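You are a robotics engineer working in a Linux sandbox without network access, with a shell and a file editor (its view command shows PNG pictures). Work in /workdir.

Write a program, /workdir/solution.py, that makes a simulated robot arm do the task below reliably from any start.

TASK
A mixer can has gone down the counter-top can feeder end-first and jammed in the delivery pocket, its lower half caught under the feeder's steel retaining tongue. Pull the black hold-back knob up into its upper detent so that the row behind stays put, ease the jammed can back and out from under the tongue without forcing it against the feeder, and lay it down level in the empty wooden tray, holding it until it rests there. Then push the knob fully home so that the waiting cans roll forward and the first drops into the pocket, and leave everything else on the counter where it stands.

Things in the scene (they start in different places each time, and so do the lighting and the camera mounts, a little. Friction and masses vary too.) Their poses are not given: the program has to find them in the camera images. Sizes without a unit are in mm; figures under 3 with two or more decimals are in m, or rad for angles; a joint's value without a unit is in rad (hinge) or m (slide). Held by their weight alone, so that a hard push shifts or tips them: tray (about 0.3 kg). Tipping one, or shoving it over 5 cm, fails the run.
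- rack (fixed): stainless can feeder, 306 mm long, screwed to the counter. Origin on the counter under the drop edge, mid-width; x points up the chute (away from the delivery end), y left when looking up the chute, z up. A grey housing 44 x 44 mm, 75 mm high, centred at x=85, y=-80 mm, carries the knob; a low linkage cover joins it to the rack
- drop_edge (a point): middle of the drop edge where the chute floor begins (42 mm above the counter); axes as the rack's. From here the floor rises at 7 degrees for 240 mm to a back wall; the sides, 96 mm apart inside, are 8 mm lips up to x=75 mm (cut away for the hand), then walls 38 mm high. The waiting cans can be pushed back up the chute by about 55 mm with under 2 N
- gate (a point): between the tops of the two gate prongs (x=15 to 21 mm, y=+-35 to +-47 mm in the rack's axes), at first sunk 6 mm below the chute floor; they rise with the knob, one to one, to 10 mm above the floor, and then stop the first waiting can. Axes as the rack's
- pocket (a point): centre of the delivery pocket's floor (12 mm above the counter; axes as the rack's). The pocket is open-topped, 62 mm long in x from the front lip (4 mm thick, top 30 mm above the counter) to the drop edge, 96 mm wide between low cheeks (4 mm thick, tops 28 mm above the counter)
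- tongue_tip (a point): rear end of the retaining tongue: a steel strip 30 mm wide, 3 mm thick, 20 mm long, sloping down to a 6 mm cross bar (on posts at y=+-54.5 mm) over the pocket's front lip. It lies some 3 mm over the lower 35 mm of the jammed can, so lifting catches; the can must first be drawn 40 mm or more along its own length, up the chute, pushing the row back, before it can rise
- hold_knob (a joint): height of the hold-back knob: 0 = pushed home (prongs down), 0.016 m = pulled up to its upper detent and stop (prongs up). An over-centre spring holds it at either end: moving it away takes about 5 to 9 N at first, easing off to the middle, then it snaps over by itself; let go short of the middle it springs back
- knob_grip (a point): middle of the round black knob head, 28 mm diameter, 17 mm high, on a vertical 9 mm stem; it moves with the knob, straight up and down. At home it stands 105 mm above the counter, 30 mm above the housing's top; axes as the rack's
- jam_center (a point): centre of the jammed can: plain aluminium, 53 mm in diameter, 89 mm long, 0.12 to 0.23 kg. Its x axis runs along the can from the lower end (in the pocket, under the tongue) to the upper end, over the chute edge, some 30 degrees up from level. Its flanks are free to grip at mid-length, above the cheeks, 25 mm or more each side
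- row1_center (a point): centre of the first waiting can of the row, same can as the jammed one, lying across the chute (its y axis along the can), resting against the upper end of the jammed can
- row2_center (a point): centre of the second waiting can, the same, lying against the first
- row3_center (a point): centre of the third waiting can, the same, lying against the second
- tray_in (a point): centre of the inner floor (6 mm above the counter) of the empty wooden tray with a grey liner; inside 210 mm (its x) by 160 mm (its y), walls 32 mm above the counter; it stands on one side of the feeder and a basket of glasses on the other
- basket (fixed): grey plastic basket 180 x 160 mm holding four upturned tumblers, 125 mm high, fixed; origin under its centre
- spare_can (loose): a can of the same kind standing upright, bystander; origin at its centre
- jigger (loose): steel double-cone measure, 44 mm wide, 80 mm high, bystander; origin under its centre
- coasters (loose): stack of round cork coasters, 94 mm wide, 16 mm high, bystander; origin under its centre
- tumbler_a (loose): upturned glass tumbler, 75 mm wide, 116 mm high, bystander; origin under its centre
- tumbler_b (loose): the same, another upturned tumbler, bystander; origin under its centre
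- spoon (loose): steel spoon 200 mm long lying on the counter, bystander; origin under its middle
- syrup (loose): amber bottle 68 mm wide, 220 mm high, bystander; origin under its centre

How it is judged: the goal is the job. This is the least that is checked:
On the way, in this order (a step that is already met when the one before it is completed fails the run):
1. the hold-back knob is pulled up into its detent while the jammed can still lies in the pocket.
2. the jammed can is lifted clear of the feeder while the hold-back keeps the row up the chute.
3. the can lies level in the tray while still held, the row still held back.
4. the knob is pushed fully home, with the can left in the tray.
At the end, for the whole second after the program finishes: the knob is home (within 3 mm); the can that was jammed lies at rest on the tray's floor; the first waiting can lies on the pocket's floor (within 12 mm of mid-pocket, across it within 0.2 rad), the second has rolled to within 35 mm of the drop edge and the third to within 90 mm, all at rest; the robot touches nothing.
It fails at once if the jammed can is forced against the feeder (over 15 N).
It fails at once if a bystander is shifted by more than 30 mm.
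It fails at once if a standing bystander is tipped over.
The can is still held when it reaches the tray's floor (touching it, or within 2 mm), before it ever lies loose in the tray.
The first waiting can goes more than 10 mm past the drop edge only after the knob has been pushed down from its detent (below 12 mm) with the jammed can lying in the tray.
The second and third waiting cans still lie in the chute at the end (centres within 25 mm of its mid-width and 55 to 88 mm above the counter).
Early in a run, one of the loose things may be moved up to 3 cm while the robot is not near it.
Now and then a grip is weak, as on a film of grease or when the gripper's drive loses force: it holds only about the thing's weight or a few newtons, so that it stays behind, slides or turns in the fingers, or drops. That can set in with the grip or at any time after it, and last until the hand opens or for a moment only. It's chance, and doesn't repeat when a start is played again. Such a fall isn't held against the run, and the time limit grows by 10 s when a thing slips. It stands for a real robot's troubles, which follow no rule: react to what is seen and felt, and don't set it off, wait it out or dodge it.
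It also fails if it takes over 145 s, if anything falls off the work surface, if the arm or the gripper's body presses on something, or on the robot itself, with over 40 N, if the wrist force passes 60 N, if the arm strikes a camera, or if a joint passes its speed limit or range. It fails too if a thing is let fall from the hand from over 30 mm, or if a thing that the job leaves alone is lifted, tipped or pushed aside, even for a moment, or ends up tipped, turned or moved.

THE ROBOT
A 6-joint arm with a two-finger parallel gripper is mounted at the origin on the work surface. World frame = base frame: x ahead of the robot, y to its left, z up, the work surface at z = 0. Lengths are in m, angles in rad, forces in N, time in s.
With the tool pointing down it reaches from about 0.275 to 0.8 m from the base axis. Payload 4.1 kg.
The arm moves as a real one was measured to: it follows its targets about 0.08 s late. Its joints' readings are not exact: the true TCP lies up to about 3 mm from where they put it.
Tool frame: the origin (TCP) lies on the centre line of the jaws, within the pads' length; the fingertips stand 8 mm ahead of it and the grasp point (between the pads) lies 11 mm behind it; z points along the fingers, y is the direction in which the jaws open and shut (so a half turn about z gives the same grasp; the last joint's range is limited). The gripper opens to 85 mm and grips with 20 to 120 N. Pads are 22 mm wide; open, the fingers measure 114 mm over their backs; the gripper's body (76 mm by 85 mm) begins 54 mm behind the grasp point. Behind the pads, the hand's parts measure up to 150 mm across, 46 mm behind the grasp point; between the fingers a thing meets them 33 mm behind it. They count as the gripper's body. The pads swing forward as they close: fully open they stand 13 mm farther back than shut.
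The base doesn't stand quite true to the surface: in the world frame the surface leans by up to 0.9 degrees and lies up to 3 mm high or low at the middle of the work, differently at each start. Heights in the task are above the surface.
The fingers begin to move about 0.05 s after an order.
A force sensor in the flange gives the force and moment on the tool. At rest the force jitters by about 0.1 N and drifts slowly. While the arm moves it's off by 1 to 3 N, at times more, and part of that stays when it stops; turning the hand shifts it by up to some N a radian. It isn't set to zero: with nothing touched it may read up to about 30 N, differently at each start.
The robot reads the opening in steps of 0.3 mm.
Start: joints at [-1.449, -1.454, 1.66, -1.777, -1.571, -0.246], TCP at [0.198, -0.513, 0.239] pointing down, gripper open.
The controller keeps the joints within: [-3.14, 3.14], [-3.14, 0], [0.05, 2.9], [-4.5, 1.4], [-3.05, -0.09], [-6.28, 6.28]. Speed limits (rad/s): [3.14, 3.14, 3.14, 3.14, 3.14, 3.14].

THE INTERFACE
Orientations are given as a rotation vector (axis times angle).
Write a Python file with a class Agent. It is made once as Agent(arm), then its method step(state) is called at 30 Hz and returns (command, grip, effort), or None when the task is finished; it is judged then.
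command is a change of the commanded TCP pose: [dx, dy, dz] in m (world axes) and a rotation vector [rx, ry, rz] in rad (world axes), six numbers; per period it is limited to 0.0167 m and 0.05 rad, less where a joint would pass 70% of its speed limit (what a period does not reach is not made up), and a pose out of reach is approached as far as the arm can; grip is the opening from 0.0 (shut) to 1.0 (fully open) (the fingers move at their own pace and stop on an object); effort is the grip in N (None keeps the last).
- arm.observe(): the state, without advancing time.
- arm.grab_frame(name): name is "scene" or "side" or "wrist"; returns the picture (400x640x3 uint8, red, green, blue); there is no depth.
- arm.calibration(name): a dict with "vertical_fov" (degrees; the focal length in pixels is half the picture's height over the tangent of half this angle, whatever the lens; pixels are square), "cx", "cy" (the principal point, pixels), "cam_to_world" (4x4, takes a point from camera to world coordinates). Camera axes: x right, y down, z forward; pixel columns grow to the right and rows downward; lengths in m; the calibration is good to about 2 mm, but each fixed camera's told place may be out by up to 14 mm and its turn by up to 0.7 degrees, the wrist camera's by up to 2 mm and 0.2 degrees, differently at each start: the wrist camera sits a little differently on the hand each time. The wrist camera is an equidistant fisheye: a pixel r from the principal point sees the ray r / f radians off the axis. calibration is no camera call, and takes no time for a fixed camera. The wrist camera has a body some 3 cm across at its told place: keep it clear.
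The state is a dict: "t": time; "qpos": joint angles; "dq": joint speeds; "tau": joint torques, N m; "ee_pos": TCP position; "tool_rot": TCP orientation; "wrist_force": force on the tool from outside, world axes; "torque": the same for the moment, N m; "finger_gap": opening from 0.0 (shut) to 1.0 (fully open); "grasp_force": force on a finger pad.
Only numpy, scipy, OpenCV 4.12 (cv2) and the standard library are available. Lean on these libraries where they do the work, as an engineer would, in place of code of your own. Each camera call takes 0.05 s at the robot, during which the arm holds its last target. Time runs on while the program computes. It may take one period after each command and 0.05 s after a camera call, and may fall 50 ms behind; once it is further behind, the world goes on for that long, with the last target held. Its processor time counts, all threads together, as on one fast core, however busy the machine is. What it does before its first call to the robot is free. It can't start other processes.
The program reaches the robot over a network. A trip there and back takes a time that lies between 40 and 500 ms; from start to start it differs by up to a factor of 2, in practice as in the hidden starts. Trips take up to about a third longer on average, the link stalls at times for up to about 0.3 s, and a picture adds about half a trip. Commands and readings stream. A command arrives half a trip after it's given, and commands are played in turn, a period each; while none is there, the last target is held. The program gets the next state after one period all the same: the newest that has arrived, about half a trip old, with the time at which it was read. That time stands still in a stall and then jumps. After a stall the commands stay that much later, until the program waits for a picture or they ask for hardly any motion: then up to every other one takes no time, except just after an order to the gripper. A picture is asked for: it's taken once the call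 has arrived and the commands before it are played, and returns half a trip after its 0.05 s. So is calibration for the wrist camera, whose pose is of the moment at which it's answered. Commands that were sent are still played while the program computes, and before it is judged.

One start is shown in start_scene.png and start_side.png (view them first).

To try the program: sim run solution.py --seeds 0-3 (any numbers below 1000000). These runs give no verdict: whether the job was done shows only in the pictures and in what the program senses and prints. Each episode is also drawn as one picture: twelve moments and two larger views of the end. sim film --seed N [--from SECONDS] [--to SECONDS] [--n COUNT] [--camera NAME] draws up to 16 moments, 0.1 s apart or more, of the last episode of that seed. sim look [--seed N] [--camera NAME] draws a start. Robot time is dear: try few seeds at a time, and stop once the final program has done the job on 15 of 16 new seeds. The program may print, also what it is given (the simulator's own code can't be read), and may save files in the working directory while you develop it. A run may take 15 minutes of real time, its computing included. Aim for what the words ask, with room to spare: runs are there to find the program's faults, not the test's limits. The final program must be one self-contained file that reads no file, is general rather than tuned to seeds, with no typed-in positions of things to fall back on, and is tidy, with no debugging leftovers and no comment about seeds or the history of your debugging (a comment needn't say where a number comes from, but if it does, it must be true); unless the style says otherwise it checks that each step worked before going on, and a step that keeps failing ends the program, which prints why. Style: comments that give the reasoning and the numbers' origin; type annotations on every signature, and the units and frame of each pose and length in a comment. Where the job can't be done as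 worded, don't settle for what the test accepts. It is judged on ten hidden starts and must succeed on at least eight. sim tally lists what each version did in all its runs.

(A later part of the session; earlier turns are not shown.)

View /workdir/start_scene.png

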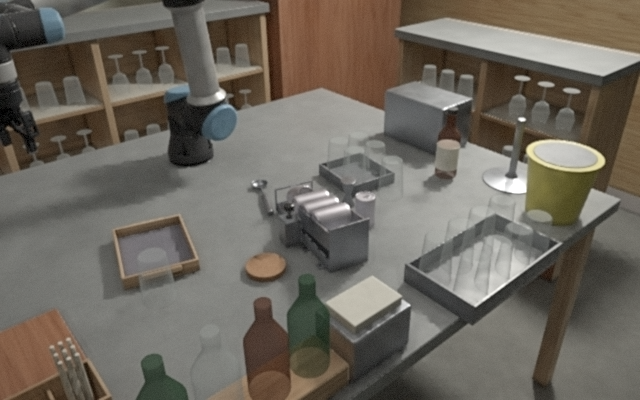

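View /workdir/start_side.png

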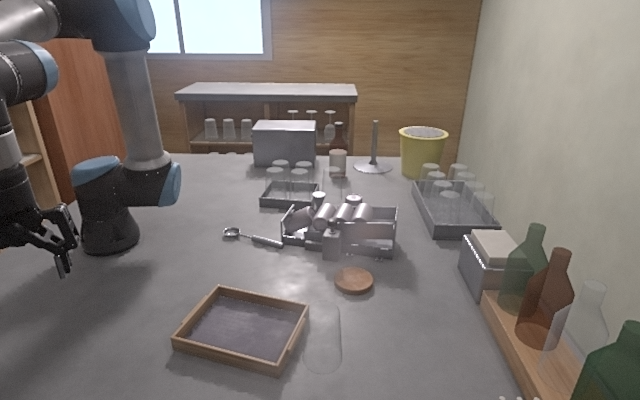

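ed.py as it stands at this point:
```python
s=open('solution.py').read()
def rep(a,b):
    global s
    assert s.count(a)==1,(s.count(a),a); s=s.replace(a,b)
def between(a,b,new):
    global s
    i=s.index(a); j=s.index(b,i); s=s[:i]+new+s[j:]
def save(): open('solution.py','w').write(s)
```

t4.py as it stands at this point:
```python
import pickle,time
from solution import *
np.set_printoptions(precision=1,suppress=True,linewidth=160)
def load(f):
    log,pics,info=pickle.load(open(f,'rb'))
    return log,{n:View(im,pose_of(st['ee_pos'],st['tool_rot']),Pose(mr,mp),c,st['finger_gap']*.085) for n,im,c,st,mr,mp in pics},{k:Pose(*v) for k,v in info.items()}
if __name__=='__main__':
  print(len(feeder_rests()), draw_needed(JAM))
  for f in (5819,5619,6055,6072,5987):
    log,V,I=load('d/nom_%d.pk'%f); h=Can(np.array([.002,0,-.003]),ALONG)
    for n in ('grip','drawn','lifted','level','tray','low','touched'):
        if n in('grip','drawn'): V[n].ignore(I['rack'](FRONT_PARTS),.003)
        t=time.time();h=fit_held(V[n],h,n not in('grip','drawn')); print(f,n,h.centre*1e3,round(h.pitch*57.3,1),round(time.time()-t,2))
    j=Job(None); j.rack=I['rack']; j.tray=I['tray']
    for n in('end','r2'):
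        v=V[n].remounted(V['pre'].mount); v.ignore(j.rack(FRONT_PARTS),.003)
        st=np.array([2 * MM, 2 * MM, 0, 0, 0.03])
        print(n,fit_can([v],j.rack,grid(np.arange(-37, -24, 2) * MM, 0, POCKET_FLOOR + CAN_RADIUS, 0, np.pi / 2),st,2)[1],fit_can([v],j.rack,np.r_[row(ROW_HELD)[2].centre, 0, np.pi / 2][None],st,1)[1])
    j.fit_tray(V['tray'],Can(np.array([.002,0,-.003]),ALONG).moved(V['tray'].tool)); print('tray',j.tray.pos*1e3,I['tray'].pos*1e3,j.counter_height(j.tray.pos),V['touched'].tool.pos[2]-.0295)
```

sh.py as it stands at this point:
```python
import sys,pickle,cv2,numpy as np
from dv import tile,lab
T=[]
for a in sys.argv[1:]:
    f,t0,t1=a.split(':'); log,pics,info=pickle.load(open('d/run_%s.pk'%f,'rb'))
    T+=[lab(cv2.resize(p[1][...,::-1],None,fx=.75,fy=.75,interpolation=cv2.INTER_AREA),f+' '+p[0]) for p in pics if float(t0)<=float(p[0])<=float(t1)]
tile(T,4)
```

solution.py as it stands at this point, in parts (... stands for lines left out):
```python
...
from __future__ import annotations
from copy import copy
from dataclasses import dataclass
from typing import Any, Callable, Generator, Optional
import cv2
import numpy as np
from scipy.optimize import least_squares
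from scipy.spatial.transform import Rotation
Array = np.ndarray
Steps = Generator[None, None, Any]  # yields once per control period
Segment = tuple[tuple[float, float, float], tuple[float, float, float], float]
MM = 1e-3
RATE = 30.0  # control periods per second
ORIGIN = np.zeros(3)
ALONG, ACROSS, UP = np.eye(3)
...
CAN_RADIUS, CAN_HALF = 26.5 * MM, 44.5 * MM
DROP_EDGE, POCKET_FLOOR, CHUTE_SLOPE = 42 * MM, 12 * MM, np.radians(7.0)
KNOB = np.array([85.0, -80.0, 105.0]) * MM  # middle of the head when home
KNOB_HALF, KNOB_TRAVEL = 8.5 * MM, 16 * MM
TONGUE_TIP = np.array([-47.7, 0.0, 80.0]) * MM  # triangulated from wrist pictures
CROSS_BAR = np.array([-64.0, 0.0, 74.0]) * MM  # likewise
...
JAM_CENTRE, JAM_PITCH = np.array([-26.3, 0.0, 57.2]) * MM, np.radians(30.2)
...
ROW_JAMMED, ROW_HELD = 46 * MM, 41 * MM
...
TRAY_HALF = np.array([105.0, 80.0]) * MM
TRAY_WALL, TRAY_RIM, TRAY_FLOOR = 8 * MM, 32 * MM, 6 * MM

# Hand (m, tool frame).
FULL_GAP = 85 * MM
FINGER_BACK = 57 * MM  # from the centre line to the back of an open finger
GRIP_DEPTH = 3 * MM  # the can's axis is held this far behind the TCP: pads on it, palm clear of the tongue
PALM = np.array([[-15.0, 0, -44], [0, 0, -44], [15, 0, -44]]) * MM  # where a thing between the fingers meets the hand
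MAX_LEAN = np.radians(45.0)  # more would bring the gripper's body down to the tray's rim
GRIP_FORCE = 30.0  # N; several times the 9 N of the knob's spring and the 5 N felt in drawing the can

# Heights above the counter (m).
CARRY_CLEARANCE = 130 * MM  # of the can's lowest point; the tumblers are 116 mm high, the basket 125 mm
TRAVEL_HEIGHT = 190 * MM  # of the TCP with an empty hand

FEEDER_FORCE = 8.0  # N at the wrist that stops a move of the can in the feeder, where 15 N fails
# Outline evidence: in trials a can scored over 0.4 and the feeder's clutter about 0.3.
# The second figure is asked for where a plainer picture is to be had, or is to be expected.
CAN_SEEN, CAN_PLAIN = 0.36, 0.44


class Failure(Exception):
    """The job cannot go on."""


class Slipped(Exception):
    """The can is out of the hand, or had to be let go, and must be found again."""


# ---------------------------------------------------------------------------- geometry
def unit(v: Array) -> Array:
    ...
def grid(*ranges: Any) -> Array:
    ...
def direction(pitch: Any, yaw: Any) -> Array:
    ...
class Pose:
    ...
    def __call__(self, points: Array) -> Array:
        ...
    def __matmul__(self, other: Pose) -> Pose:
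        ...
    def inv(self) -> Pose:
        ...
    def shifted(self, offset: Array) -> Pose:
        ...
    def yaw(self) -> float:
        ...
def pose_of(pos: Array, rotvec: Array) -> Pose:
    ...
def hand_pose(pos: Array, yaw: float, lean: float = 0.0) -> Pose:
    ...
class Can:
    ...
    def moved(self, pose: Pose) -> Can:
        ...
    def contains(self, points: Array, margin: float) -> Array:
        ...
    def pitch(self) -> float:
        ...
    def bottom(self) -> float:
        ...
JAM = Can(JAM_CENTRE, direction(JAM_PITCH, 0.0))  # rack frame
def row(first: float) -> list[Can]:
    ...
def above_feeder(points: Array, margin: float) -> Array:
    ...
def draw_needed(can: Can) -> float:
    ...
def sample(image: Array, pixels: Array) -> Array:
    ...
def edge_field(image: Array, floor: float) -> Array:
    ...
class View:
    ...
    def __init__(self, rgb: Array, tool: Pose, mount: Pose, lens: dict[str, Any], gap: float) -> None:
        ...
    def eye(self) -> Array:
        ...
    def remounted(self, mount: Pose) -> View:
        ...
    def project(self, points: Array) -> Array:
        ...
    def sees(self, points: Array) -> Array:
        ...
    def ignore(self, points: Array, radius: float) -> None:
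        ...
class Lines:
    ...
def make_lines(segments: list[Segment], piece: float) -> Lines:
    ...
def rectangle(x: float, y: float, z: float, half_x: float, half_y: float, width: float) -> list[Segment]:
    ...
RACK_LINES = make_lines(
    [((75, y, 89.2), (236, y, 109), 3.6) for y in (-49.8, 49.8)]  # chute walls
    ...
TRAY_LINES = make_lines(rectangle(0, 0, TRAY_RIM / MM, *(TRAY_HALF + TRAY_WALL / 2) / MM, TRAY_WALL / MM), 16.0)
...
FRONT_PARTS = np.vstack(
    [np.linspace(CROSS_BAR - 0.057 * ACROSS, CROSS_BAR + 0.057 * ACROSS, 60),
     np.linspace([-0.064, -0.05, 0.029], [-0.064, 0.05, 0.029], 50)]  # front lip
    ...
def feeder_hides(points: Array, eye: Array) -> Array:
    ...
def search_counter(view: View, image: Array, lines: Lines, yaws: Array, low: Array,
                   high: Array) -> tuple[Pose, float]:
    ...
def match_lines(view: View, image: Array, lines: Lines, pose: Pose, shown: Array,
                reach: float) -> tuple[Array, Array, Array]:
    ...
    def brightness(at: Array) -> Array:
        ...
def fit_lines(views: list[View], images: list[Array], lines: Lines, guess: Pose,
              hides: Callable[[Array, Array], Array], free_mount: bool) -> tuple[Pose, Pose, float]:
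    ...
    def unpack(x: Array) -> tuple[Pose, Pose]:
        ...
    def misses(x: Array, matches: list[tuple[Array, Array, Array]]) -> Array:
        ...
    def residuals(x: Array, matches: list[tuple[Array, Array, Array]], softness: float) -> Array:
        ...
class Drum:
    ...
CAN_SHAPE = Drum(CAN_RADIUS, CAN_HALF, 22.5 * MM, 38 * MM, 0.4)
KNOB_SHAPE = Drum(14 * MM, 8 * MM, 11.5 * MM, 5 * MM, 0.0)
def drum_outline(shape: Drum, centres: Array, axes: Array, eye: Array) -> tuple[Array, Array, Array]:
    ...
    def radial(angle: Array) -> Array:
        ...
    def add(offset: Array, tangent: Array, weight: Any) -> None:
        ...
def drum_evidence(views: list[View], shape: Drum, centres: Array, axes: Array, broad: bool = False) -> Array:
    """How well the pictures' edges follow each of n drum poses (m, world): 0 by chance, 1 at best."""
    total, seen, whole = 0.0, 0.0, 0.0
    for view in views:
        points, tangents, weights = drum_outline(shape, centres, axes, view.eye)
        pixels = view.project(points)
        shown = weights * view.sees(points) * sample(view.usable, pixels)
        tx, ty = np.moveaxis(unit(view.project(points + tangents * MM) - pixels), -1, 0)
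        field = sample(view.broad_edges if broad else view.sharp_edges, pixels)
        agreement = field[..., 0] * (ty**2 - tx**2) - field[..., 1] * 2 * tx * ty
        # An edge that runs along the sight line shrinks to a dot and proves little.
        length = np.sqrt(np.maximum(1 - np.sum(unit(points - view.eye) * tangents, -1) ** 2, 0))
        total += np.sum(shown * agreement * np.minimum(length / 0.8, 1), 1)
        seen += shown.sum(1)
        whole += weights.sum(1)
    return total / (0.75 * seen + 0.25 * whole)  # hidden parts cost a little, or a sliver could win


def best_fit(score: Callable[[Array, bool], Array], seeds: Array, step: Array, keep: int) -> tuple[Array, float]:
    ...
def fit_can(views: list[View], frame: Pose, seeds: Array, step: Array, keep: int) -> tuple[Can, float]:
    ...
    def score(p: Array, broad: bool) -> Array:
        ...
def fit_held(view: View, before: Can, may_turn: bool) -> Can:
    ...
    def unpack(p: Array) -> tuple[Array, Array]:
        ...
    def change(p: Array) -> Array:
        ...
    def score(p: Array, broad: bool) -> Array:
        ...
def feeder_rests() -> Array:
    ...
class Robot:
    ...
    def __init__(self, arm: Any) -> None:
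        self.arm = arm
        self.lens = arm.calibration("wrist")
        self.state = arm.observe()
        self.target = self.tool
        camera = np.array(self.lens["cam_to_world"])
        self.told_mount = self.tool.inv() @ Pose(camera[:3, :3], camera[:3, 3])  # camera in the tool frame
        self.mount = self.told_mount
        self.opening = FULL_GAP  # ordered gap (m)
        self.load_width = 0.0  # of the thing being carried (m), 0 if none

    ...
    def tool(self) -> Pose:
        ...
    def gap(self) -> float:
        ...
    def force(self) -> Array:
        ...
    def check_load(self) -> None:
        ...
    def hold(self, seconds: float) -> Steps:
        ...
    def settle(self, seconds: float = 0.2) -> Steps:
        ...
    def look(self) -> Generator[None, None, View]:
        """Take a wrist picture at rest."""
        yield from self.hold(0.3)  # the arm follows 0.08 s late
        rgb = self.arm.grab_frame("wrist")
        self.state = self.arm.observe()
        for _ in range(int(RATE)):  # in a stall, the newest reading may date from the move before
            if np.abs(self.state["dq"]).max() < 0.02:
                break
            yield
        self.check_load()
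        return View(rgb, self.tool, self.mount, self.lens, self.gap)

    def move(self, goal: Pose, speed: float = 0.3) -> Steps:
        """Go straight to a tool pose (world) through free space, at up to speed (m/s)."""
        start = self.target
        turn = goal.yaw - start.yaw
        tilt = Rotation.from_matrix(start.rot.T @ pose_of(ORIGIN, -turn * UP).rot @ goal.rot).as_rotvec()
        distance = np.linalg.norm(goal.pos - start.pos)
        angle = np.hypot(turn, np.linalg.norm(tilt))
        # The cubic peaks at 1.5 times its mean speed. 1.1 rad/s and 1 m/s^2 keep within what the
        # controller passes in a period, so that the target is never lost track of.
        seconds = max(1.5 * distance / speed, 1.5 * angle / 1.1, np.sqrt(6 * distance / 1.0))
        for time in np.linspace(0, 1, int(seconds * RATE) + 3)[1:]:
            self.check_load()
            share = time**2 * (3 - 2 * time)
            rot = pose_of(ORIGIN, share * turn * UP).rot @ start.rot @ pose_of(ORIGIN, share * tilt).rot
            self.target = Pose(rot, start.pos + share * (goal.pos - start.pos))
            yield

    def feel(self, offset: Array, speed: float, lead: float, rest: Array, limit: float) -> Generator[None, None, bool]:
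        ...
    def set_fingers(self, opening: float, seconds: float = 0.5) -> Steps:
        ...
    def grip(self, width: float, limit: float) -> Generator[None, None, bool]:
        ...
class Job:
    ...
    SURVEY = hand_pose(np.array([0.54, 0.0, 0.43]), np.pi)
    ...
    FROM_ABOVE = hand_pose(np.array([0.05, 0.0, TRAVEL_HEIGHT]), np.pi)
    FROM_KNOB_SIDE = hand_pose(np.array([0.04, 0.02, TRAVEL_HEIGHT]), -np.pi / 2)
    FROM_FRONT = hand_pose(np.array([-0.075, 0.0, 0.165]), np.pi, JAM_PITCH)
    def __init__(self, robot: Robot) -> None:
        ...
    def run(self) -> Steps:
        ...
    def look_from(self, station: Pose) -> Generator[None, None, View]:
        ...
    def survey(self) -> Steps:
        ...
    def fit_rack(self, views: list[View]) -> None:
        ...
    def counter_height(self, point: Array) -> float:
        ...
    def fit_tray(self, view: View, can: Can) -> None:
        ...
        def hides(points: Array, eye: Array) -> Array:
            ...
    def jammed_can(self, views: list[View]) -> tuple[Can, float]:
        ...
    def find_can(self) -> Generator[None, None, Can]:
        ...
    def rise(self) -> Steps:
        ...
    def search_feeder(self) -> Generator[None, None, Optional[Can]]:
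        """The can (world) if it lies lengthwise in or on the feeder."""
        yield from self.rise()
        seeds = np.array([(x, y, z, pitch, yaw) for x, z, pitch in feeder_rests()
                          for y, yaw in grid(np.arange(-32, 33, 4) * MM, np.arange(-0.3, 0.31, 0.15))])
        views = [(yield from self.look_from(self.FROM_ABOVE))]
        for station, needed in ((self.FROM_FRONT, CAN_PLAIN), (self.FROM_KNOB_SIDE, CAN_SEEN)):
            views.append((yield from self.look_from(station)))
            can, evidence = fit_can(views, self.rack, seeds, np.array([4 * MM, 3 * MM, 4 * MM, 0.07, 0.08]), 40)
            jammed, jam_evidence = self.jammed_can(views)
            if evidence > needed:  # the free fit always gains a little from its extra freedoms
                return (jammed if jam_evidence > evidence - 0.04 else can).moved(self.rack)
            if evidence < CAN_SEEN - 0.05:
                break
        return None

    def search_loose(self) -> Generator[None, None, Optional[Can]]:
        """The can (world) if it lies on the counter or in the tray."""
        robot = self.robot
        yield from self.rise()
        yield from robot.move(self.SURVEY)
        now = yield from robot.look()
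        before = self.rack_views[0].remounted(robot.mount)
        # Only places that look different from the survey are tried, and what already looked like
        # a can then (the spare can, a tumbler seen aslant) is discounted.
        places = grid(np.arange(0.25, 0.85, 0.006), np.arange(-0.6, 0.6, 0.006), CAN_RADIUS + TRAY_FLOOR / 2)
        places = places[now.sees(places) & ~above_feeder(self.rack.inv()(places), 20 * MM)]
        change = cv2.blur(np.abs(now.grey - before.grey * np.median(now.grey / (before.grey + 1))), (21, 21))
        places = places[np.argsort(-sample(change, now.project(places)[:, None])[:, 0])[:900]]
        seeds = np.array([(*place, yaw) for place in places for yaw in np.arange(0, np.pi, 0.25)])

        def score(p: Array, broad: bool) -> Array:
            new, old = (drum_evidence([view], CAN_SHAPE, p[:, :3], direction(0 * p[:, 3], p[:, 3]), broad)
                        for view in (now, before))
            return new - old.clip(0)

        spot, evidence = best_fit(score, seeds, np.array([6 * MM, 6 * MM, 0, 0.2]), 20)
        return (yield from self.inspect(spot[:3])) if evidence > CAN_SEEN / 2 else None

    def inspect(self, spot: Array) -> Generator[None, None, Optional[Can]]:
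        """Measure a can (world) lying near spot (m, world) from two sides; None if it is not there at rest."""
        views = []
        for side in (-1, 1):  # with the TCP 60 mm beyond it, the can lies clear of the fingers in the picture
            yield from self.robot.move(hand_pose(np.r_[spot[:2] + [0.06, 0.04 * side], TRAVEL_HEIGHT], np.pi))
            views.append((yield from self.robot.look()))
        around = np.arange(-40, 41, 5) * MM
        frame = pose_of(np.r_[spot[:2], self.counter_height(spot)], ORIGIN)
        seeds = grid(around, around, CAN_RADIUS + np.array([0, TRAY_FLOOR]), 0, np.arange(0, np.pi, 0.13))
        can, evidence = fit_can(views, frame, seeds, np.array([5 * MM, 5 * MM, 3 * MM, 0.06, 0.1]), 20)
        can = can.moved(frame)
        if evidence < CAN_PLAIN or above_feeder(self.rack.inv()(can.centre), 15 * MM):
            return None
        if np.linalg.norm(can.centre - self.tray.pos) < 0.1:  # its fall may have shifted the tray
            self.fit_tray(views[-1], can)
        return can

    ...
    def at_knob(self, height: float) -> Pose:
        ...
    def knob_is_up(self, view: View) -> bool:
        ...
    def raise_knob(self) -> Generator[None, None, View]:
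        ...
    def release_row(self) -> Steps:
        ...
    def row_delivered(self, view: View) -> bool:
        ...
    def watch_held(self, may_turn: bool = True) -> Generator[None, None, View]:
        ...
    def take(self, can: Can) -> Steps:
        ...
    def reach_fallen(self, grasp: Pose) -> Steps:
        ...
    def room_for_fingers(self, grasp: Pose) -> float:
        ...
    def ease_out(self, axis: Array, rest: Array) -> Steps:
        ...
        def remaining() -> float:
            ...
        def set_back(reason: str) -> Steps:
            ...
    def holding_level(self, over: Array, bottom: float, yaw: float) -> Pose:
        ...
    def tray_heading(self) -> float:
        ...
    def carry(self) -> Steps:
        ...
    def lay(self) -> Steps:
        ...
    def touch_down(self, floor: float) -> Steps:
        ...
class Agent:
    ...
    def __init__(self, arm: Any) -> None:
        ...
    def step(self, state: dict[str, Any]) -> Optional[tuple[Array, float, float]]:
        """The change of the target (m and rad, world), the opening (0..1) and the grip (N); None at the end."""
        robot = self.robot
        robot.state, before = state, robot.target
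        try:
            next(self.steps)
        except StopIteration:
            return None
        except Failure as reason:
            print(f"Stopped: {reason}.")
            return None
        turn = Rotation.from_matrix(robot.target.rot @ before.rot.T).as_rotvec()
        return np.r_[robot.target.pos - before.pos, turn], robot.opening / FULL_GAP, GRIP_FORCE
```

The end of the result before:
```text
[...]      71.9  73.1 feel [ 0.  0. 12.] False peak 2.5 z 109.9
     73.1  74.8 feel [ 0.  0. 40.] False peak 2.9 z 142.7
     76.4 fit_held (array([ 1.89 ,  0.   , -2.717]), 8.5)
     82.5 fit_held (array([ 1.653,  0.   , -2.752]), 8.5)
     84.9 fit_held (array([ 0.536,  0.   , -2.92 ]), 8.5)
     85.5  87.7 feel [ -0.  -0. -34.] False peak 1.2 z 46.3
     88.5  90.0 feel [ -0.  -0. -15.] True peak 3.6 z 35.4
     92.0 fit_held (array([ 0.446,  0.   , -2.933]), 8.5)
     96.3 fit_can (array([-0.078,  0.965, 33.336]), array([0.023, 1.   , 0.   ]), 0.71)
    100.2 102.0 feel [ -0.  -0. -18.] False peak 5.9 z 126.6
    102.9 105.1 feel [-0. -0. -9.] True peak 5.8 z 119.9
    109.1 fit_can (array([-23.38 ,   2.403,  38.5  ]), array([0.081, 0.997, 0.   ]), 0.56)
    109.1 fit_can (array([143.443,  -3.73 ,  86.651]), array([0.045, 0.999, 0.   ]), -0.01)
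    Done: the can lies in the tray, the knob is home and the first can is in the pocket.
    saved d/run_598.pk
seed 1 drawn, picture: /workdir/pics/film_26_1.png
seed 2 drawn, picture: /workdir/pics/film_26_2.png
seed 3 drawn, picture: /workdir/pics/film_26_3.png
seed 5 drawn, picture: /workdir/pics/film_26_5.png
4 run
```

```bash
cd /workdir; python3 - <<'E'
from ed import *
rep('''        shown = weights * view.sees(points) * sample(view.usable, pixels)
''','''        # An edge that runs along the sight line shrinks to a dot and proves little.
        length = np.sqrt(np.maximum(1 - np.sum(unit(points - view.eye) * tangents, -1) ** 2, 0))
        shown = weights * np.minimum(length / 0.8, 1) * view.sees(points) * sample(view.usable, pixels)
''')
between("        agreement = field[..., 0]","        seen += shown","        total += np.sum(shown * (field[..., 0] * (ty**2 - tx**2) - field[..., 1] * 2 * tx * ty), 1)\n")
between("        yield from self.rise()\n        seeds = np.array([(x, y, z","    def search_loose",'''        if np.linalg.norm(self.robot.target.pos - self.rack(self.FROM_FRONT.pos)) > 0.1:
            yield from self.rise()
        views = [(yield from self.look_from(self.FROM_FRONT))]
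        jammed, jam_evidence = self.jammed_can(views)
        if jam_evidence > CAN_PLAIN:
            return jammed.moved(self.rack)
        views.append((yield from self.look_from(self.FROM_ABOVE)))
        seeds = np.array([(x, y, z, pitch, yaw) for x, z, pitch in feeder_rests()
                          for y, yaw in grid(np.arange(-24, 25, 4) * MM, [-0.18, 0, 0.18])])
        can, evidence = fit_can(views, self.rack, seeds, np.array([4 * MM, 3 * MM, 4 * MM, 0.07, 0.1]), 40)
        jammed, jam_evidence = self.jammed_can(views)
        if jam_evidence > evidence - 0.04:  # the free fit always gains a little from its extra freedoms
            can = jammed
        return can.moved(self.rack) if evidence > CAN_SEEN else None

''')
between("# Outline evidence:","\n\nclass Failure",'''# Outline evidence. In trials a can scored 0.43 or more over two pictures and the feeder's clutter
# about 0.3; a wrong pose reached 0.46 in a single picture, which must therefore show more.
CAN_SEEN, CAN_PLAIN = 0.38, 0.52
''')
rep("if evidence < CAN_PLAIN or above_feeder","if evidence < CAN_SEEN or above_feeder")
rep('''        places = places[now.sees(places) & ~above''','''        radius = np.linalg.norm(places[:, :2], axis=1)
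        places = places[(radius > REACH[0]) & (radius < REACH[1] - 0.05)]  # inspect() goes a little beyond
        places = places[now.sees(places) & ~above''')
rep("GRIP_FORCE = 30.0","REACH = (0.275, 0.8)  # from the base's axis, pointing down\nGRIP_FORCE = 30.0")
rep("        self.target = self.tool\n","        self.target = self.sent = self.tool  # world: where to go, and what the controller has been told\n")
rep('''        self.check_load()
        return View(''','''        # The controller drops what it cannot reach. A lag beyond what contact explains shows
        # that it has, and the target is then taken up from where the arm is.
        lag = self.target.inv() @ self.tool
        if np.linalg.norm(lag.pos) > 4 * MM or Rotation.from_matrix(lag.rot).magnitude() > 0.03:
            self.target = self.sent = self.tool
        self.check_load()
        return View(''')
rep("        robot.state, before = state, robot.target\n","        robot.state = state\n")
rep('''        turn = Rotation.from_matrix(robot.target.rot @ before.rot.T).as_rotvec()
''','''        before, robot.sent = robot.sent, robot.target
        turn = Rotation.from_matrix(robot.target.rot @ before.rot.T).as_rotvec()
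''')
save()
E
python3 t4.py | grep -v -E "^tray" | awk '{printf "%s | ", $0; if (NR%9==0) print ""}'; python3 - <<'E'
from t4 import *
seeds = np.array([(x, y, z, pitch, yaw) for x, z, pitch in feeder_rests() for y, yaw in grid(np.arange(-24, 25, 4) * MM, [-0.18, 0, 0.18])])
import glob
print()
for f,sets in (('605',[[66,68.0],[92.4,94.4]]),('561',[[83.5,85.7]]),('581',[[40.3,42.4]]),('598',[[44,46.1]])):
    log,V,I=load('d/run_%s.pk'%f); j=Job(None); j.rack=I['rack']; m=list(V.values())[-1].mount
    k=list(V)
    for ns in sets+[None]:
        if ns: i=k.index(min(V,key=lambda k:abs(float(k)-ns[1]))); vs=[V[k[i-1]],V[k[i]]]
        elif f in('581','598'): vs=[V[k[-1]]]
        else: continue
        for v in vs: v.ignore(j.rack(FRONT_PARTS),.003)
        t=time.time();r=fit_can(vs,j.rack,seeds,np.array([4 * MM, 3 * MM, 4 * MM, 0.07, 0.1]), 40)
        print(f,ns,len(seeds),r[0].centre*1e3,round(r[0].pitch*57.3,1),round(r[1],2),round(time.time()-t,1),round(j.jammed_can(vs[-1:])[1],2))
E
```

```text
509 0.04447337402136007 | 5819 grip [ 1.7  0.  -3. ] 0.0 0.25 | 5819 drawn [40.4  0.  -3. ] 0.0 0.25 | 5819 lifted [33.8  0.  18.2] 31.1 0.91 | 5819 level [30.5  0.  16.2] 31.1 1.0 | 5819 tray [33.1  0.  17.8] 31.1 0.97 | 5819 low [39.3  0.   1.4] 5.9 1.08 | 5819 touched [38.7  0.   1.3] 5.9 1.16 | end 0.5510903682851181 0.08031866409055098 | 
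r2 0.28556666730172703 0.7262387202796359 | 5619 grip [ 2.9  0.  -3. ] 0.0 0.28 | 5619 drawn [39.1  0.  -3. ] 0.0 0.28 | 5619 lifted [33.2  0.  19.9] 27.7 0.84 | 5619 level [32.1  0.  19.3] 27.7 0.82 | 5619 tray [33.1  0.  19.8] 27.7 0.9 | 5619 low [39.4  0.   2.2] 5.4 0.99 | 5619 touched [39.6  0.   2.3] 5.4 0.91 | end 0.5595022267613554 0.05768338341348745 | 
r2 0.3295691612437132 0.5156972052493396 | 6055 grip [ 3.3  0.  -3. ] 0.0 0.26 | 6055 drawn [ 3.5  0.  -3. ] 0.0 0.26 | 6055 lifted [ 4.  0. -3.] 0.0 0.85 | 6055 level [ 3.  0. -3.] 0.0 0.83 | 6055 tray [ 3.7  0.  -3. ] 0.0 0.79 | 6055 low [ 3.5  0.  -3. ] 0.0 0.84 | 6055 touched [ 3.3  0.  -3. ] 0.0 0.8 | end 0.5149356672420539 0.025712274869595153 | 
r2 0.2561029757256907 0.5241747926165423 | 6072 grip [ 2.1  0.  -3. ] 0.0 0.25 | 6072 drawn [38.4  0.  -3. ] 0.0 0.25 | 6072 lifted [32.   0.  15.5] 27.8 0.77 | 6072 level [29.8  0.  14.4] 27.8 0.79 | 6072 tray [30.1  0.  19.6] 34.3 0.86 | 6072 low [38.   0.   1.5] 7.5 0.81 | 6072 touched [38.2  0.   1.5] 7.5 0.74 | end 0.5224219975253735 0.056858405895673134 | 
r2 0.2970403527768861 0.6124368077965432 | 5987 grip [ 2.3  0.  -3. ] 0.0 0.24 | 5987 drawn [ 2.4  0.  -3. ] 0.0 0.25 | 5987 lifted [ 2.8  0.  -3. ] 0.0 0.79 | 5987 level [ 2.5  0.  -3. ] 0.0 0.75 | 5987 tray [ 2.  0. -3.] 0.0 0.75 | 5987 low [ 2.2  0.  -3. ] 0.0 0.78 | 5987 touched [ 1.9  0.  -3. ] 0.0 0.75 | end 0.5669700749481249 -0.007154080174233457 | 
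r2 0.32831008873412093 0.6685720233861996 | 
605 [66, 68.0] 19851 [-23.9   0.2  60.1] 73.4 0.52 4.7 0.27
605 [92.4, 94.4] 19851 [-24.6   0.1  63.8] 77.4 0.53 4.5 0.26
561 [83.5, 85.7] 19851 [ 0.2 -3.9 68.3] 8.0 0.7 3.5 0.25
581 [40.3, 42.4] 19851 [-27.7  -1.2  62.2] 49.2 0.55 4.5 0.4
581 None 19851 [-47.2 -20.5 142.5] 72.1 0.36 2.1 0.14
598 [44, 46.1] 19851 [-29.   -0.2  63.9] 53.2 0.52 3.9 0.26
598 None 19851 [ -0.8 -21.2 116.3] 74.5 0.4 2.1 0.12
```

```bash
cd /workdir; python3 - <<'E'
from ed import *
between("# Outline evidence.","\n\nclass Failure",'''# Outline evidence asked of a can: where it is expected, in a wide search over two pictures, and in
# one picture alone. In trials true cans scored about 0.5 to 0.7, and the best false ones about
# 0.33, 0.40 and 0.46 in these three cases.
CAN_SEEN, CAN_FOUND, CAN_PLAIN = 0.38, 0.43, 0.52
''')
rep("return can.moved(self.rack) if evidence > CAN_SEEN else None","return can.moved(self.rack) if evidence > CAN_FOUND else None")
rep("if evidence < CAN_SEEN or above_feeder","if evidence < CAN_FOUND or above_feeder")
save()
E
echo '{-40:("p[2]>84",53.2,35),-10:("p[2]>108",53.2,30),15:("abs(p[1])>200",64,8),40:("p[2]>135",64,12)}' > fault.txt
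cat solution.py hook.py > dev.py; sim run dev.py --seeds 6-10 | cut -c1-150 | grep -v -E " gf "
```

```text
seed 6: ran (108.61 s, 4.14 s of it while the program computed)
  peaks (forces smoothed over 0.04 s; joint_speed as a share of its limit): {'wrist_N': 15.79, 'joint_speed': 0.62}
  printed:
      4.3 search_counter (array([ 0.584, -0.015,  0.   ]), 6.2, 0.49)
      4.3 search_counter (array([ 0.493, -0.34 ,  0.   ]), 6.25, 0.68)
     10.6 fit_lines (array([581.894, -14.481,   4.929]), 0.77)
     12.4  15.7 grip True peak 12.6
     15.7  16.8 feel [ 0.  0. 16.] False peak 5.8 z 115.7
     21.9 fit_lines (array([581.817, -14.347,   4.173]), 0.75)
     21.9 fit_can (array([-26.3 ,   0.92,  57.2 ]), array([ 0.864, -0.002,  0.503]), 0.59)
     24.6  27.5 grip True peak 4.4
     28.6  30.6 feel [13. -1.  7.] False peak 3.5 z 65.8
     31.6 fit_held (array([-0.229,  0.   , -3.   ]), -0.0)
     31.6  34.7 feel [25. -2. 14.] False peak 3.2 z 79.1
     35.8 fit_held (array([ 0.667,  0.   , -3.   ]), -0.0)
     35.8  37.0 feel [ 0.  0. 12.] False peak 3.1 z 87.9
     37.5 INJECTED 53.2 [ 12.417   1.005 108.529]
     37.0  38.5 feel [ 0.  0. 40.] False peak 2.7 z 117.2
    40 s: the can left the fingers.
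     43.8 fit_can (array([-26.3  ,   0.409,  57.2  ]), array([ 0.859, -0.098,  0.503]), 0.35)
     45.8 fit_can (array([-24.27 ,   0.501,  63.857]), array([ 0.285, -0.008,  0.958]), 0.52)
     45.8 fit_can (array([-26.3  ,  -0.138,  57.2  ]), array([0.863, 0.04 , 0.503]), 0.22)
     50.0  55.8 feel [ 13.  -1. -13.] False peak 1.3 z 67.5
     56.6  59.8 grip True peak 1.3
     60.7  62.6 feel [ 4. -0. 14.] False peak 2.9 z 77.1
     63.8 fit_held (array([ 3.375,  0.   , -1.222]), 27.8)
     63.8  68.9 feel [14. -2. 46.] False peak 3.2 z 121.0
     70.0 fit_held (array([ 3.597,  0.   , -1.106]), 27.8)
     70.0  71.2 feel [ 0.  0. 12.] False peak 2.8 z 133.6
     71.2  72.7 feel [ 0.  0. 40.] False peak 3.1 z 160.0
     74.2 fit_held (array([ 4.91 ,  0.   , -0.414]), 27.8)
     80.6 fit_held (array([ 2.729,  0.   , -1.563]), 27.8)
     80.6 search_counter (array([ 0.497, -0.336,  0.   ]), 0.02, 0.27)
     80.6 fit_lines (array([ 488.256, -328.97 ,    5.144]), 0.73)
     82.9 fit_held (array([ 3.198,  0.   , -1.316]), 27.8)
     83.5  85.8 feel [ -0.  -0. -34.] False peak 0.9 z 44.2
     86.5  88.7 feel [ -0.  -0. -15.] True peak 3.9 z 35.0
     90.6 fit_held (array([ 3.282,  0.   , -1.271]), 27.8)
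     95.0 fit_can (array([-1.427,  0.921, 33.304]), array([-0.004,  1.   ,  0.   ]), 0.68)
     98.0  99.4 feel [ -0.  -0. -18.] False peak 5.7 z 134.8
    100.1 102.9 feel [-0. -0. -9.] True peak 5.9 z 123.7
    106.9 fit_can (array([-44.068,  -1.91 ,  38.5  ]), array([0.034, 0.999, 0.   ]), 0.42)
    106.9 fit_can (array([139.984,  -5.143,  86.651]), array([0.059, 0.998, 0.   ]), 0.02)
    Done: the can lies in the tray, the knob is home and the first can is in the pocket.
    saved d/run_581.pk
seed 7: ran (112.87 s, 5.29 s of it while the program computed)
  peaks (forces smoothed over 0.04 s; joint_speed as a share of its limit): {'wrist_N': 29.41, 'joint_speed': 0.55}
  printed:
      4.2 search_counter (array([0.59 , 0.045, 0.   ]), 6.15, 0.49)
      4.2 search_counter (array([ 0.46 , -0.334,  0.   ]), 5.97, 0.69)
     10.6 fit_lines (array([589.97 ,  48.229,   1.374]), 0.6)
     12.3  15.7 grip True peak 28.9
     15.7  16.3 feel [ 0.  0. 16.] True peak 20.6 z 104.3
     21.2 fit_lines (array([589.109,  47.569,   2.164]), 0.57)
    The knob stayed down: pulling again.
     24.9  27.9 grip True peak 21.1
     27.9  29.1 feel [ 0.  0. 16.] False peak 21.1 z 112.1
     34.1 fit_lines (array([588.682,  47.595,   2.613]), 0.58)
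     34.1 fit_can (array([-26.3  ,   0.591,  57.2  ]), array([ 0.864, -0.001,  0.503]), 0.56)
     36.7  39.6 grip True peak 4.2
     40.5  42.7 feel [13. -2.  7.] False peak 4.2 z 64.3
     43.8 fit_held (array([-0.073,  0.   , -3.   ]), -0.0)
     43.8  46.7 feel [25. -4. 14.] False peak 4.1 z 77.2
     47.7 fit_held (array([ 0.264,  0.   , -3.   ]), -0.0)
     47.7  48.7 feel [ 0.  0. 12.] False peak 3.0 z 86.6
     48.7  50.1 feel [ 0.  0. 40.] False peak 2.7 z 113.6
     50.2 INJECTED 64 [ 12.635   1.005 135.794]
    52 s: the can left the fingers.
     55.5 fit_can (array([-26.3  , -15.328,  57.2  ]), array([ 0.854, -0.135,  0.503]), 0.19)
     57.6 fit_can (array([ -7.591, -13.48 , 103.549]), array([ 0.759, -0.003,  0.651]), 0.55)
     57.6 fit_can (array([-26.3  , -17.444,  57.2  ]), array([ 0.854, -0.134,  0.503]), 0.17)
     62.2  67.5 feel [ 12.  -2. -14.] False peak 1.0 z 105.3
     68.2  71.2 grip True peak 2.0
     72.1  72.4 feel [ 4. -1.  3.] False peak 1.3 z 105.3
     73.5 fit_held (array([-1.292,  0.   , -3.   ]), -0.0)
     73.5  74.7 feel [ 0.  0. 12.] False peak 2.7 z 115.0
     74.7  75.9 feel [ 0.  0. 40.] False peak 3.1 z 142.9
     77.4 fit_held (array([1.752, 0.   , 0.361]), -9.1)
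     83.5 fit_held (array([2.468, 0.   , 0.246]), -9.1)
     83.5 search_counter (array([ 0.452, -0.33 ,  0.   ]), 6.02, 0.49)
     83.5 fit_lines (array([ 454.352, -330.271,   -1.113]), 0.76)
     85.9 fit_held (array([1.687, 0.   , 0.371]), -9.1)
     86.5  88.6 feel [ -0.  -0. -34.] False peak 1.4 z 46.2
     89.3  93.9 feel [ -0.  -0. -18.] True peak 3.9 z 27.8
     95.8 fit_held (array([2.324, 0.   , 0.269]), -9.1)
     99.8 fit_can (array([-1.522, -0.431, 29.353]), array([0.016, 1.   , 0.   ]), 0.58)
    103.1 104.3 feel [ -0.  -0. -18.] False peak 6.4 z 133.8
    105.1 107.2 feel [-0. -0. -9.] True peak 5.2 z 122.9
    111.2 fit_can (array([-39.223,   0.864,  38.5  ]), array([0.019, 1.   , 0.   ]), 0.56)
    111.2 fit_can (array([146.997,   1.228,  86.651]), array([0.025, 1.   , 0.   ]), 0.02)
    Done: the can lies in the tray, the knob is home and the first can is in the pocket.
    saved d/run_588.pk
seed 8: ran (108.67 s, 4.64 s of it while the program computed)
  peaks (forces smoothed over 0.04 s; joint_speed as a share of its limit): {'wrist_N': 20.31, 'joint_speed': 0.55}
  printed:
      4.5 search_counter (array([0.572, 0.057, 0.   ]), 0.13, 0.47)
      4.5 search_counter (array([ 0.514, -0.337,  0.   ]), 6.11, 0.7)
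     10.9 fit_lines (array([570.225,  57.006,   1.705]), 0.75)
     12.8  16.5 grip True peak 4.7
     16.5  17.6 feel [ 0.  0. 16.] False peak 8.4 z 111.8
     22.6 fit_lines (array([569.996,  57.121,   1.246]), 0.69)
     22.6 fit_can (array([-26.3  ,  -0.824,  57.2  ]), array([0.864, 0.01 , 0.503]), 0.58)
     25.5  28.7 grip True peak 5.0
     29.8  32.0 feel [13.  2.  7.] False peak 4.4 z 62.9
     33.2 fit_held (array([ 1.42,  0.  , -3.  ]), -0.0)
     33.2  36.8 feel [26.  4. 15.] False peak 4.0 z 77.2
     38.0 fit_held (array([ 1.521,  0.   , -3.   ]), -0.0)
     38.0  39.4 feel [ 0.  0. 12.] False peak 3.0 z 86.5
     39.4  41.1 feel [ 0.  0. 40.] False peak 3.1 z 113.3
     41.4 INJECTED 64 [ 13.8     0.253 136.547]
    43 s: the can left the fingers.
     47.0 fit_can (array([-26.3  , -11.382,  57.2  ]), array([ 0.861, -0.08 ,  0.503]), 0.18)
     49.4 fit_can (array([ -9.947, -13.069, 104.639]), array([ 0.803, -0.009,  0.596]), 0.61)
     49.4 fit_can (array([-26.3  , -15.096,  57.2  ]), array([ 0.847, -0.174,  0.503]), 0.17)
     53.7  60.0 feel [ 11.   1. -15.] False peak 0.9 z 104.9
    Weak grip (15 N): gripping again.
     60.8  68.1 grip True peak 1.6
     69.1  69.9 feel [4. 1. 3.] False peak 2.8 z 105.9
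     71.1 fit_held (array([ 0.739,  0.   , -3.   ]), -0.0)
     71.1  72.4 feel [ 0.  0. 12.] False peak 2.9 z 114.7
     72.4  74.0 feel [ 0.  0. 40.] False peak 3.2 z 142.6
     75.6 fit_held (array([ 1.219,  0.   , -3.   ]), -0.0)
     81.4 fit_held (array([ 0.974,  0.   , -3.   ]), -0.0)
     81.4 search_counter (array([ 0.518, -0.333,  0.   ]), 6.16, 0.5)
     81.4 fit_lines (array([ 511.491, -330.082,    4.68 ]), 0.81)
     83.9 fit_held (array([ 0.876,  0.   , -3.   ]), -0.0)
     84.4  86.6 feel [ -0.  -0. -34.] False peak 1.4 z 42.2
     87.5  88.3 feel [ -0.  -0. -15.] True peak 0.4 z 32.4
     90.5 fit_held (array([ 1.52,  0.  , -3.  ]), -0.0)
     94.9 fit_can (array([-1.119,  1.673, 33.926]), array([-0.016,  1.   ,  0.   ]), 0.66)
     98.3  99.8 feel [ -0.  -0. -18.] False peak 5.7 z 132.5
    100.6 102.8 feel [-0. -0. -9.] True peak 5.4 z 122.1
    107.0 fit_can (array([-39.406,  -0.917,  38.5  ]), array([-0.016,  1.   ,  0.   ]), 0.53)
    107.0 fit_can (array([144.703,  -1.41 ,  86.651]), array([0.045, 0.999, 0.   ]), 0.04)
    Done: the can lies in the tray, the knob is home and the first can is in the pocket.
    saved d/run_569.pk
seed 9: ran (139.0 s, 13.28 s of it while the program computed)
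  peaks (forces smoothed over 0.04 s; joint_speed as a share of its limit): {'wrist_N': 16.39, 'joint_speed': 0.61}
  printed:
      4.4 search_counter (array([ 0.602, -0.021,  0.   ]), 0.13, 0.54)
      4.4 search_counter (array([0.514, 0.338, 0.   ]), 0.31, 0.52)
     10.9 fit_lines (array([602.513, -20.261,   2.231]), 0.89)
     12.7  16.3 grip True peak 1.3
     16.3  17.5 feel [ 0.  0. 16.] False peak 9.7 z 112.4
     22.5 fit_lines (array([602.382, -19.98 ,   1.389]), 0.79)
     22.5 fit_can (array([-26.3  ,   1.418,  57.2  ]), array([0.864, 0.007, 0.503]), 0.54)
     25.4  28.9 grip True peak 4.4
     29.9  32.3 feel [13.  2.  7.] False peak 3.5 z 63.0
     33.5 fit_held (array([-0.371,  0.   , -3.   ]), -0.0)
     33.5  37.0 feel [24.  4. 14.] False peak 3.2 z 76.0
     38.3 fit_held (array([ 0.366,  0.   , -3.   ]), -0.0)
     38.3  39.3 feel [ 0.  0. 12.] False peak 2.8 z 85.4
     39.9 INJECTED 53.2 [ 12.253   1.772 108.184]
     39.3  40.8 feel [ 0.  0. 40.] False peak 2.6 z 112.8
    42 s: the can left the fingers.
     46.3 fit_can (array([-26.3  ,   0.338,  57.2  ]), array([0.864, 0.031, 0.503]), 0.22)
     48.3 fit_can (array([-24.974,   1.182,  58.263]), array([ 0.363, -0.06 ,  0.93 ]), 0.45)
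     48.3 fit_can (array([-26.3  ,   0.713,  57.2  ]), array([ 0.863, -0.043,  0.503]), 0.22)
     53.1  60.9 feel [ 13.  -0. -13.] False peak 1.3 z 60.1
     61.7  64.9 grip True peak 8.1
     65.7  66.5 feel [ 6. -0. 14.] True peak 7.7 z 60.2
     67.8 fit_held (array([ 0.996, -0.   , -2.583]), 22.7)
     67.8  67.8 feel [22. -1. 53.] True peak 0.0 z 64.6
     69.0 fit_held (array([ 0.962, -0.   , -2.597]), 22.7)
     69.0  69.0 feel [22. -1. 53.] True peak 0.0 z 64.6
     70.3 fit_held (array([ 1.012, -0.   , -2.576]), 22.7)
     70.3  70.3 feel [22. -1. 53.] True peak 0.0 z 64.6
     71.8 fit_held (array([ 0.979, -0.   , -2.59 ]), 22.7)
     71.8  71.8 feel [22. -1. 53.] True peak 0.0 z 64.6
     73.2 fit_held (array([ 0.962, -0.   , -2.597]), 22.7)
     73.2  73.2 feel [22. -1. 53.] True peak 0.0 z 64.6
     74.5 fit_held (array([ 0.962, -0.   , -2.597]), 22.7)
     74.5  74.5 feel [-1.  0. -3.] True peak 0.0 z 64.6
    75 s: the can does not come out from under the tongue.
     78.3 fit_can (array([-26.3  ,   1.489,  57.2  ]), array([ 0.864, -0.011,  0.503]), 0.25)
     80.5 fit_can (array([-24.879,   0.846,  59.518]), array([0.197, 0.004, 0.98 ]), 0.42)
     80.5 fit_can (array([-26.3  ,   2.033,  57.2  ]), array([0.864, 0.005, 0.503]), 0.23)
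     88.5 fit_can (array([-26.3  ,   0.925,  57.2  ]), array([ 0.863, -0.048,  0.503]), 0.2)
     90.8 fit_can (array([-27.624,   2.106,  61.632]), array([ 0.258, -0.043,  0.965]), 0.44)
     90.8 fit_can (array([-26.3  ,   1.626,  57.2  ]), array([ 0.864, -0.016,  0.503]), 0.21)
     95.5 102.5 feel [ 13.  -0. -13.] False peak 1.1 z 63.0
    103.2 106.6 grip True peak 6.4
    107.6 108.5 feel [ 4. -0. 14.] True peak 7.9 z 64.7
    110.0 fit_held (array([-0.054, -0.   , -3.03 ]), 29.1)
    110.0 110.2 feel [15. -0. 54.] True peak 7.9 z 68.7
    111.3 fit_held (array([ 0.393, -0.   , -2.781]), 29.1)
    111.3 111.3 feel [15. -0. 53.] True peak 0.0 z 70.4
    112.6 fit_held (array([ 0.571, -0.   , -2.682]), 29.1)
    112.6 112.6 feel [15. -0. 53.] True peak 0.0 z 70.4
    114.1 fit_held (array([ 0.299, -0.   , -2.833]), 29.1)
    114.1 114.1 feel [15. -0. 53.] True peak 0.0 z 70.4
    115.4 fit_held (array([ 0.413, -0.   , -2.77 ]), 29.1)
    115.4 115.4 feel [15. -0. 53.] True peak 0.0 z 70.5
    116.8 fit_held (array([ 0.168, -0.   , -2.906]), 29.1)
    116.8 117.2 feel [-2.  0. -6.] False peak 8.4 z 70.5
    117 s: the can does not come out from under the tongue.
    121.0 fit_can (array([-26.3  ,   1.458,  57.2  ]), array([ 0.862, -0.066,  0.503]), 0.24)
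    123.2 fit_can (array([-25.151,   1.096,  61.338]), array([0.172, 0.01 , 0.985]), 0.42)
    123.2 fit_can (array([-26.3  ,   2.903,  57.2  ]), array([ 0.864, -0.014,  0.503]), 0.21)
    130.4 fit_can (array([-26.3  ,   1.335,  57.2  ]), array([ 0.862, -0.068,  0.503]), 0.25)
    132.7 fit_can (array([-24.106,   0.821,  61.003]), array([0.149, 0.018, 0.989]), 0.42)
    132.7 fit_can (array([-26.3  ,   2.114,  57.2  ]), array([ 0.864, -0.007,  0.503]), 0.21)
    Stopped: the can that slipped cannot be found.
    saved d/run_602.pk
seed 10: ran (105.42 s, 4.62 s of it while the program computed)
  peaks (forces smoothed over 0.04 s; joint_speed as a share of its limit): {'wrist_N': 17.22, 'joint_speed': 0.55}
  printed:
      4.2 search_counter (array([ 0.608, -0.033,  0.   ]), 6.11, 0.49)
      4.2 search_counter (array([0.49 , 0.311, 0.   ]), 0.24, 0.68)
     11.0 fit_lines (array([608.231, -28.921,   1.201]), 0.64)
     12.8  16.2 grip True peak 2.1
     16.2  17.3 feel [ 0.  0. 16.] False peak 10.3 z 110.7
     22.3 fit_lines (array([608.053, -29.072,   1.143]), 0.59)
     22.3 fit_can (array([-26.3  ,  -3.064,  57.2  ]), array([ 0.864, -0.003,  0.503]), 0.6)
     25.1  28.3 grip True peak 3.8
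     29.4  31.7 feel [13. -2.  7.] False peak 5.0 z 63.2
     33.0 fit_held (array([-0.162, -0.   , -3.   ]), 0.0)
     33.0  36.1 feel [24. -5. 14.] False peak 4.7 z 76.2
     37.3 fit_held (array([ 0.906,  0.   , -3.   ]), 0.0)
     37.5 INJECTED 53.2 [12.739 -3.145 84.102]
     37.3  38.3 feel [ 0.  0. 12.] False peak 4.0 z 85.2
    40 s: the can left the fingers.
     43.6 fit_can (array([-26.3 ,  -2.74,  57.2 ]), array([ 0.862, -0.061,  0.503]), 0.27)
     45.8 fit_can (array([-1.289, -3.746, 68.82 ]), array([0.991, 0.008, 0.132]), 0.64)
     45.8 fit_can (array([-26.3  ,  -4.961,  57.2  ]), array([0.863, 0.045, 0.503]), 0.24)
     50.3  56.5 feel [  2.  -0. -18.] False peak 0.8 z 68.8
     57.2  60.7 grip True peak 6.0
     61.8  62.5 feel [ 6. -1.  1.] False peak 3.9 z 68.5
     63.9 fit_held (array([-0.017, -0.   , -3.   ]), 0.0)
     63.9  65.0 feel [ 0.  0. 12.] False peak 3.4 z 75.3
     65.0  66.6 feel [ 0.  0. 40.] False peak 3.9 z 106.1
     68.2 fit_held (array([ 0.032,  0.   , -3.   ]), 0.0)
     74.7 fit_held (array([-0.302, -0.   , -3.   ]), 0.0)
     74.7 search_counter (array([0.494, 0.306, 0.   ]), 0.3, 0.51)
     74.7 fit_lines (array([482.497, 307.281,   6.688]), 0.78)
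     77.0 fit_held (array([ 0.094,  0.   , -3.   ]), 0.0)
     77.5  80.0 feel [ -0.  -0. -34.] False peak 1.2 z 50.1
     80.8  84.5 feel [ -0.  -0. -15.] True peak 3.6 z 33.4
     86.5 fit_held (array([-0.5, -0. , -3. ]), 0.0)
     90.8 fit_can (array([-1.185,  0.341, 32.169]), array([0.011, 1.   , 0.   ]), 0.77)
     94.9  96.5 feel [ -0.  -0. -18.] False peak 5.1 z 131.7
     97.4  99.5 feel [-0. -0. -9.] True peak 5.9 z 122.0
    103.7 fit_can (array([-37.226,   1.651,  38.5  ]), array([-0.034,  0.999,  0.   ]), 0.51)
    103.7 fit_can (array([141.835,  -8.519,  86.651]), array([-0.016,  1.   ,  0.   ]), 0.01)
    Done: the can lies in the tray, the knob is home and the first can is in the pocket.
    saved d/run_608.pk
seed 6 drawn, picture: /workdir/pics/film_31_6.png
seed 7 drawn, picture: /workdir/pics/film_31_7.png
seed 8 drawn, picture: /workdir/pics/film_31_8.png
seed 9 drawn, picture: /workdir/pics/film_31_9.png
seed 10 drawn, picture: /workdir/pics/film_31_10.png
5 run
```

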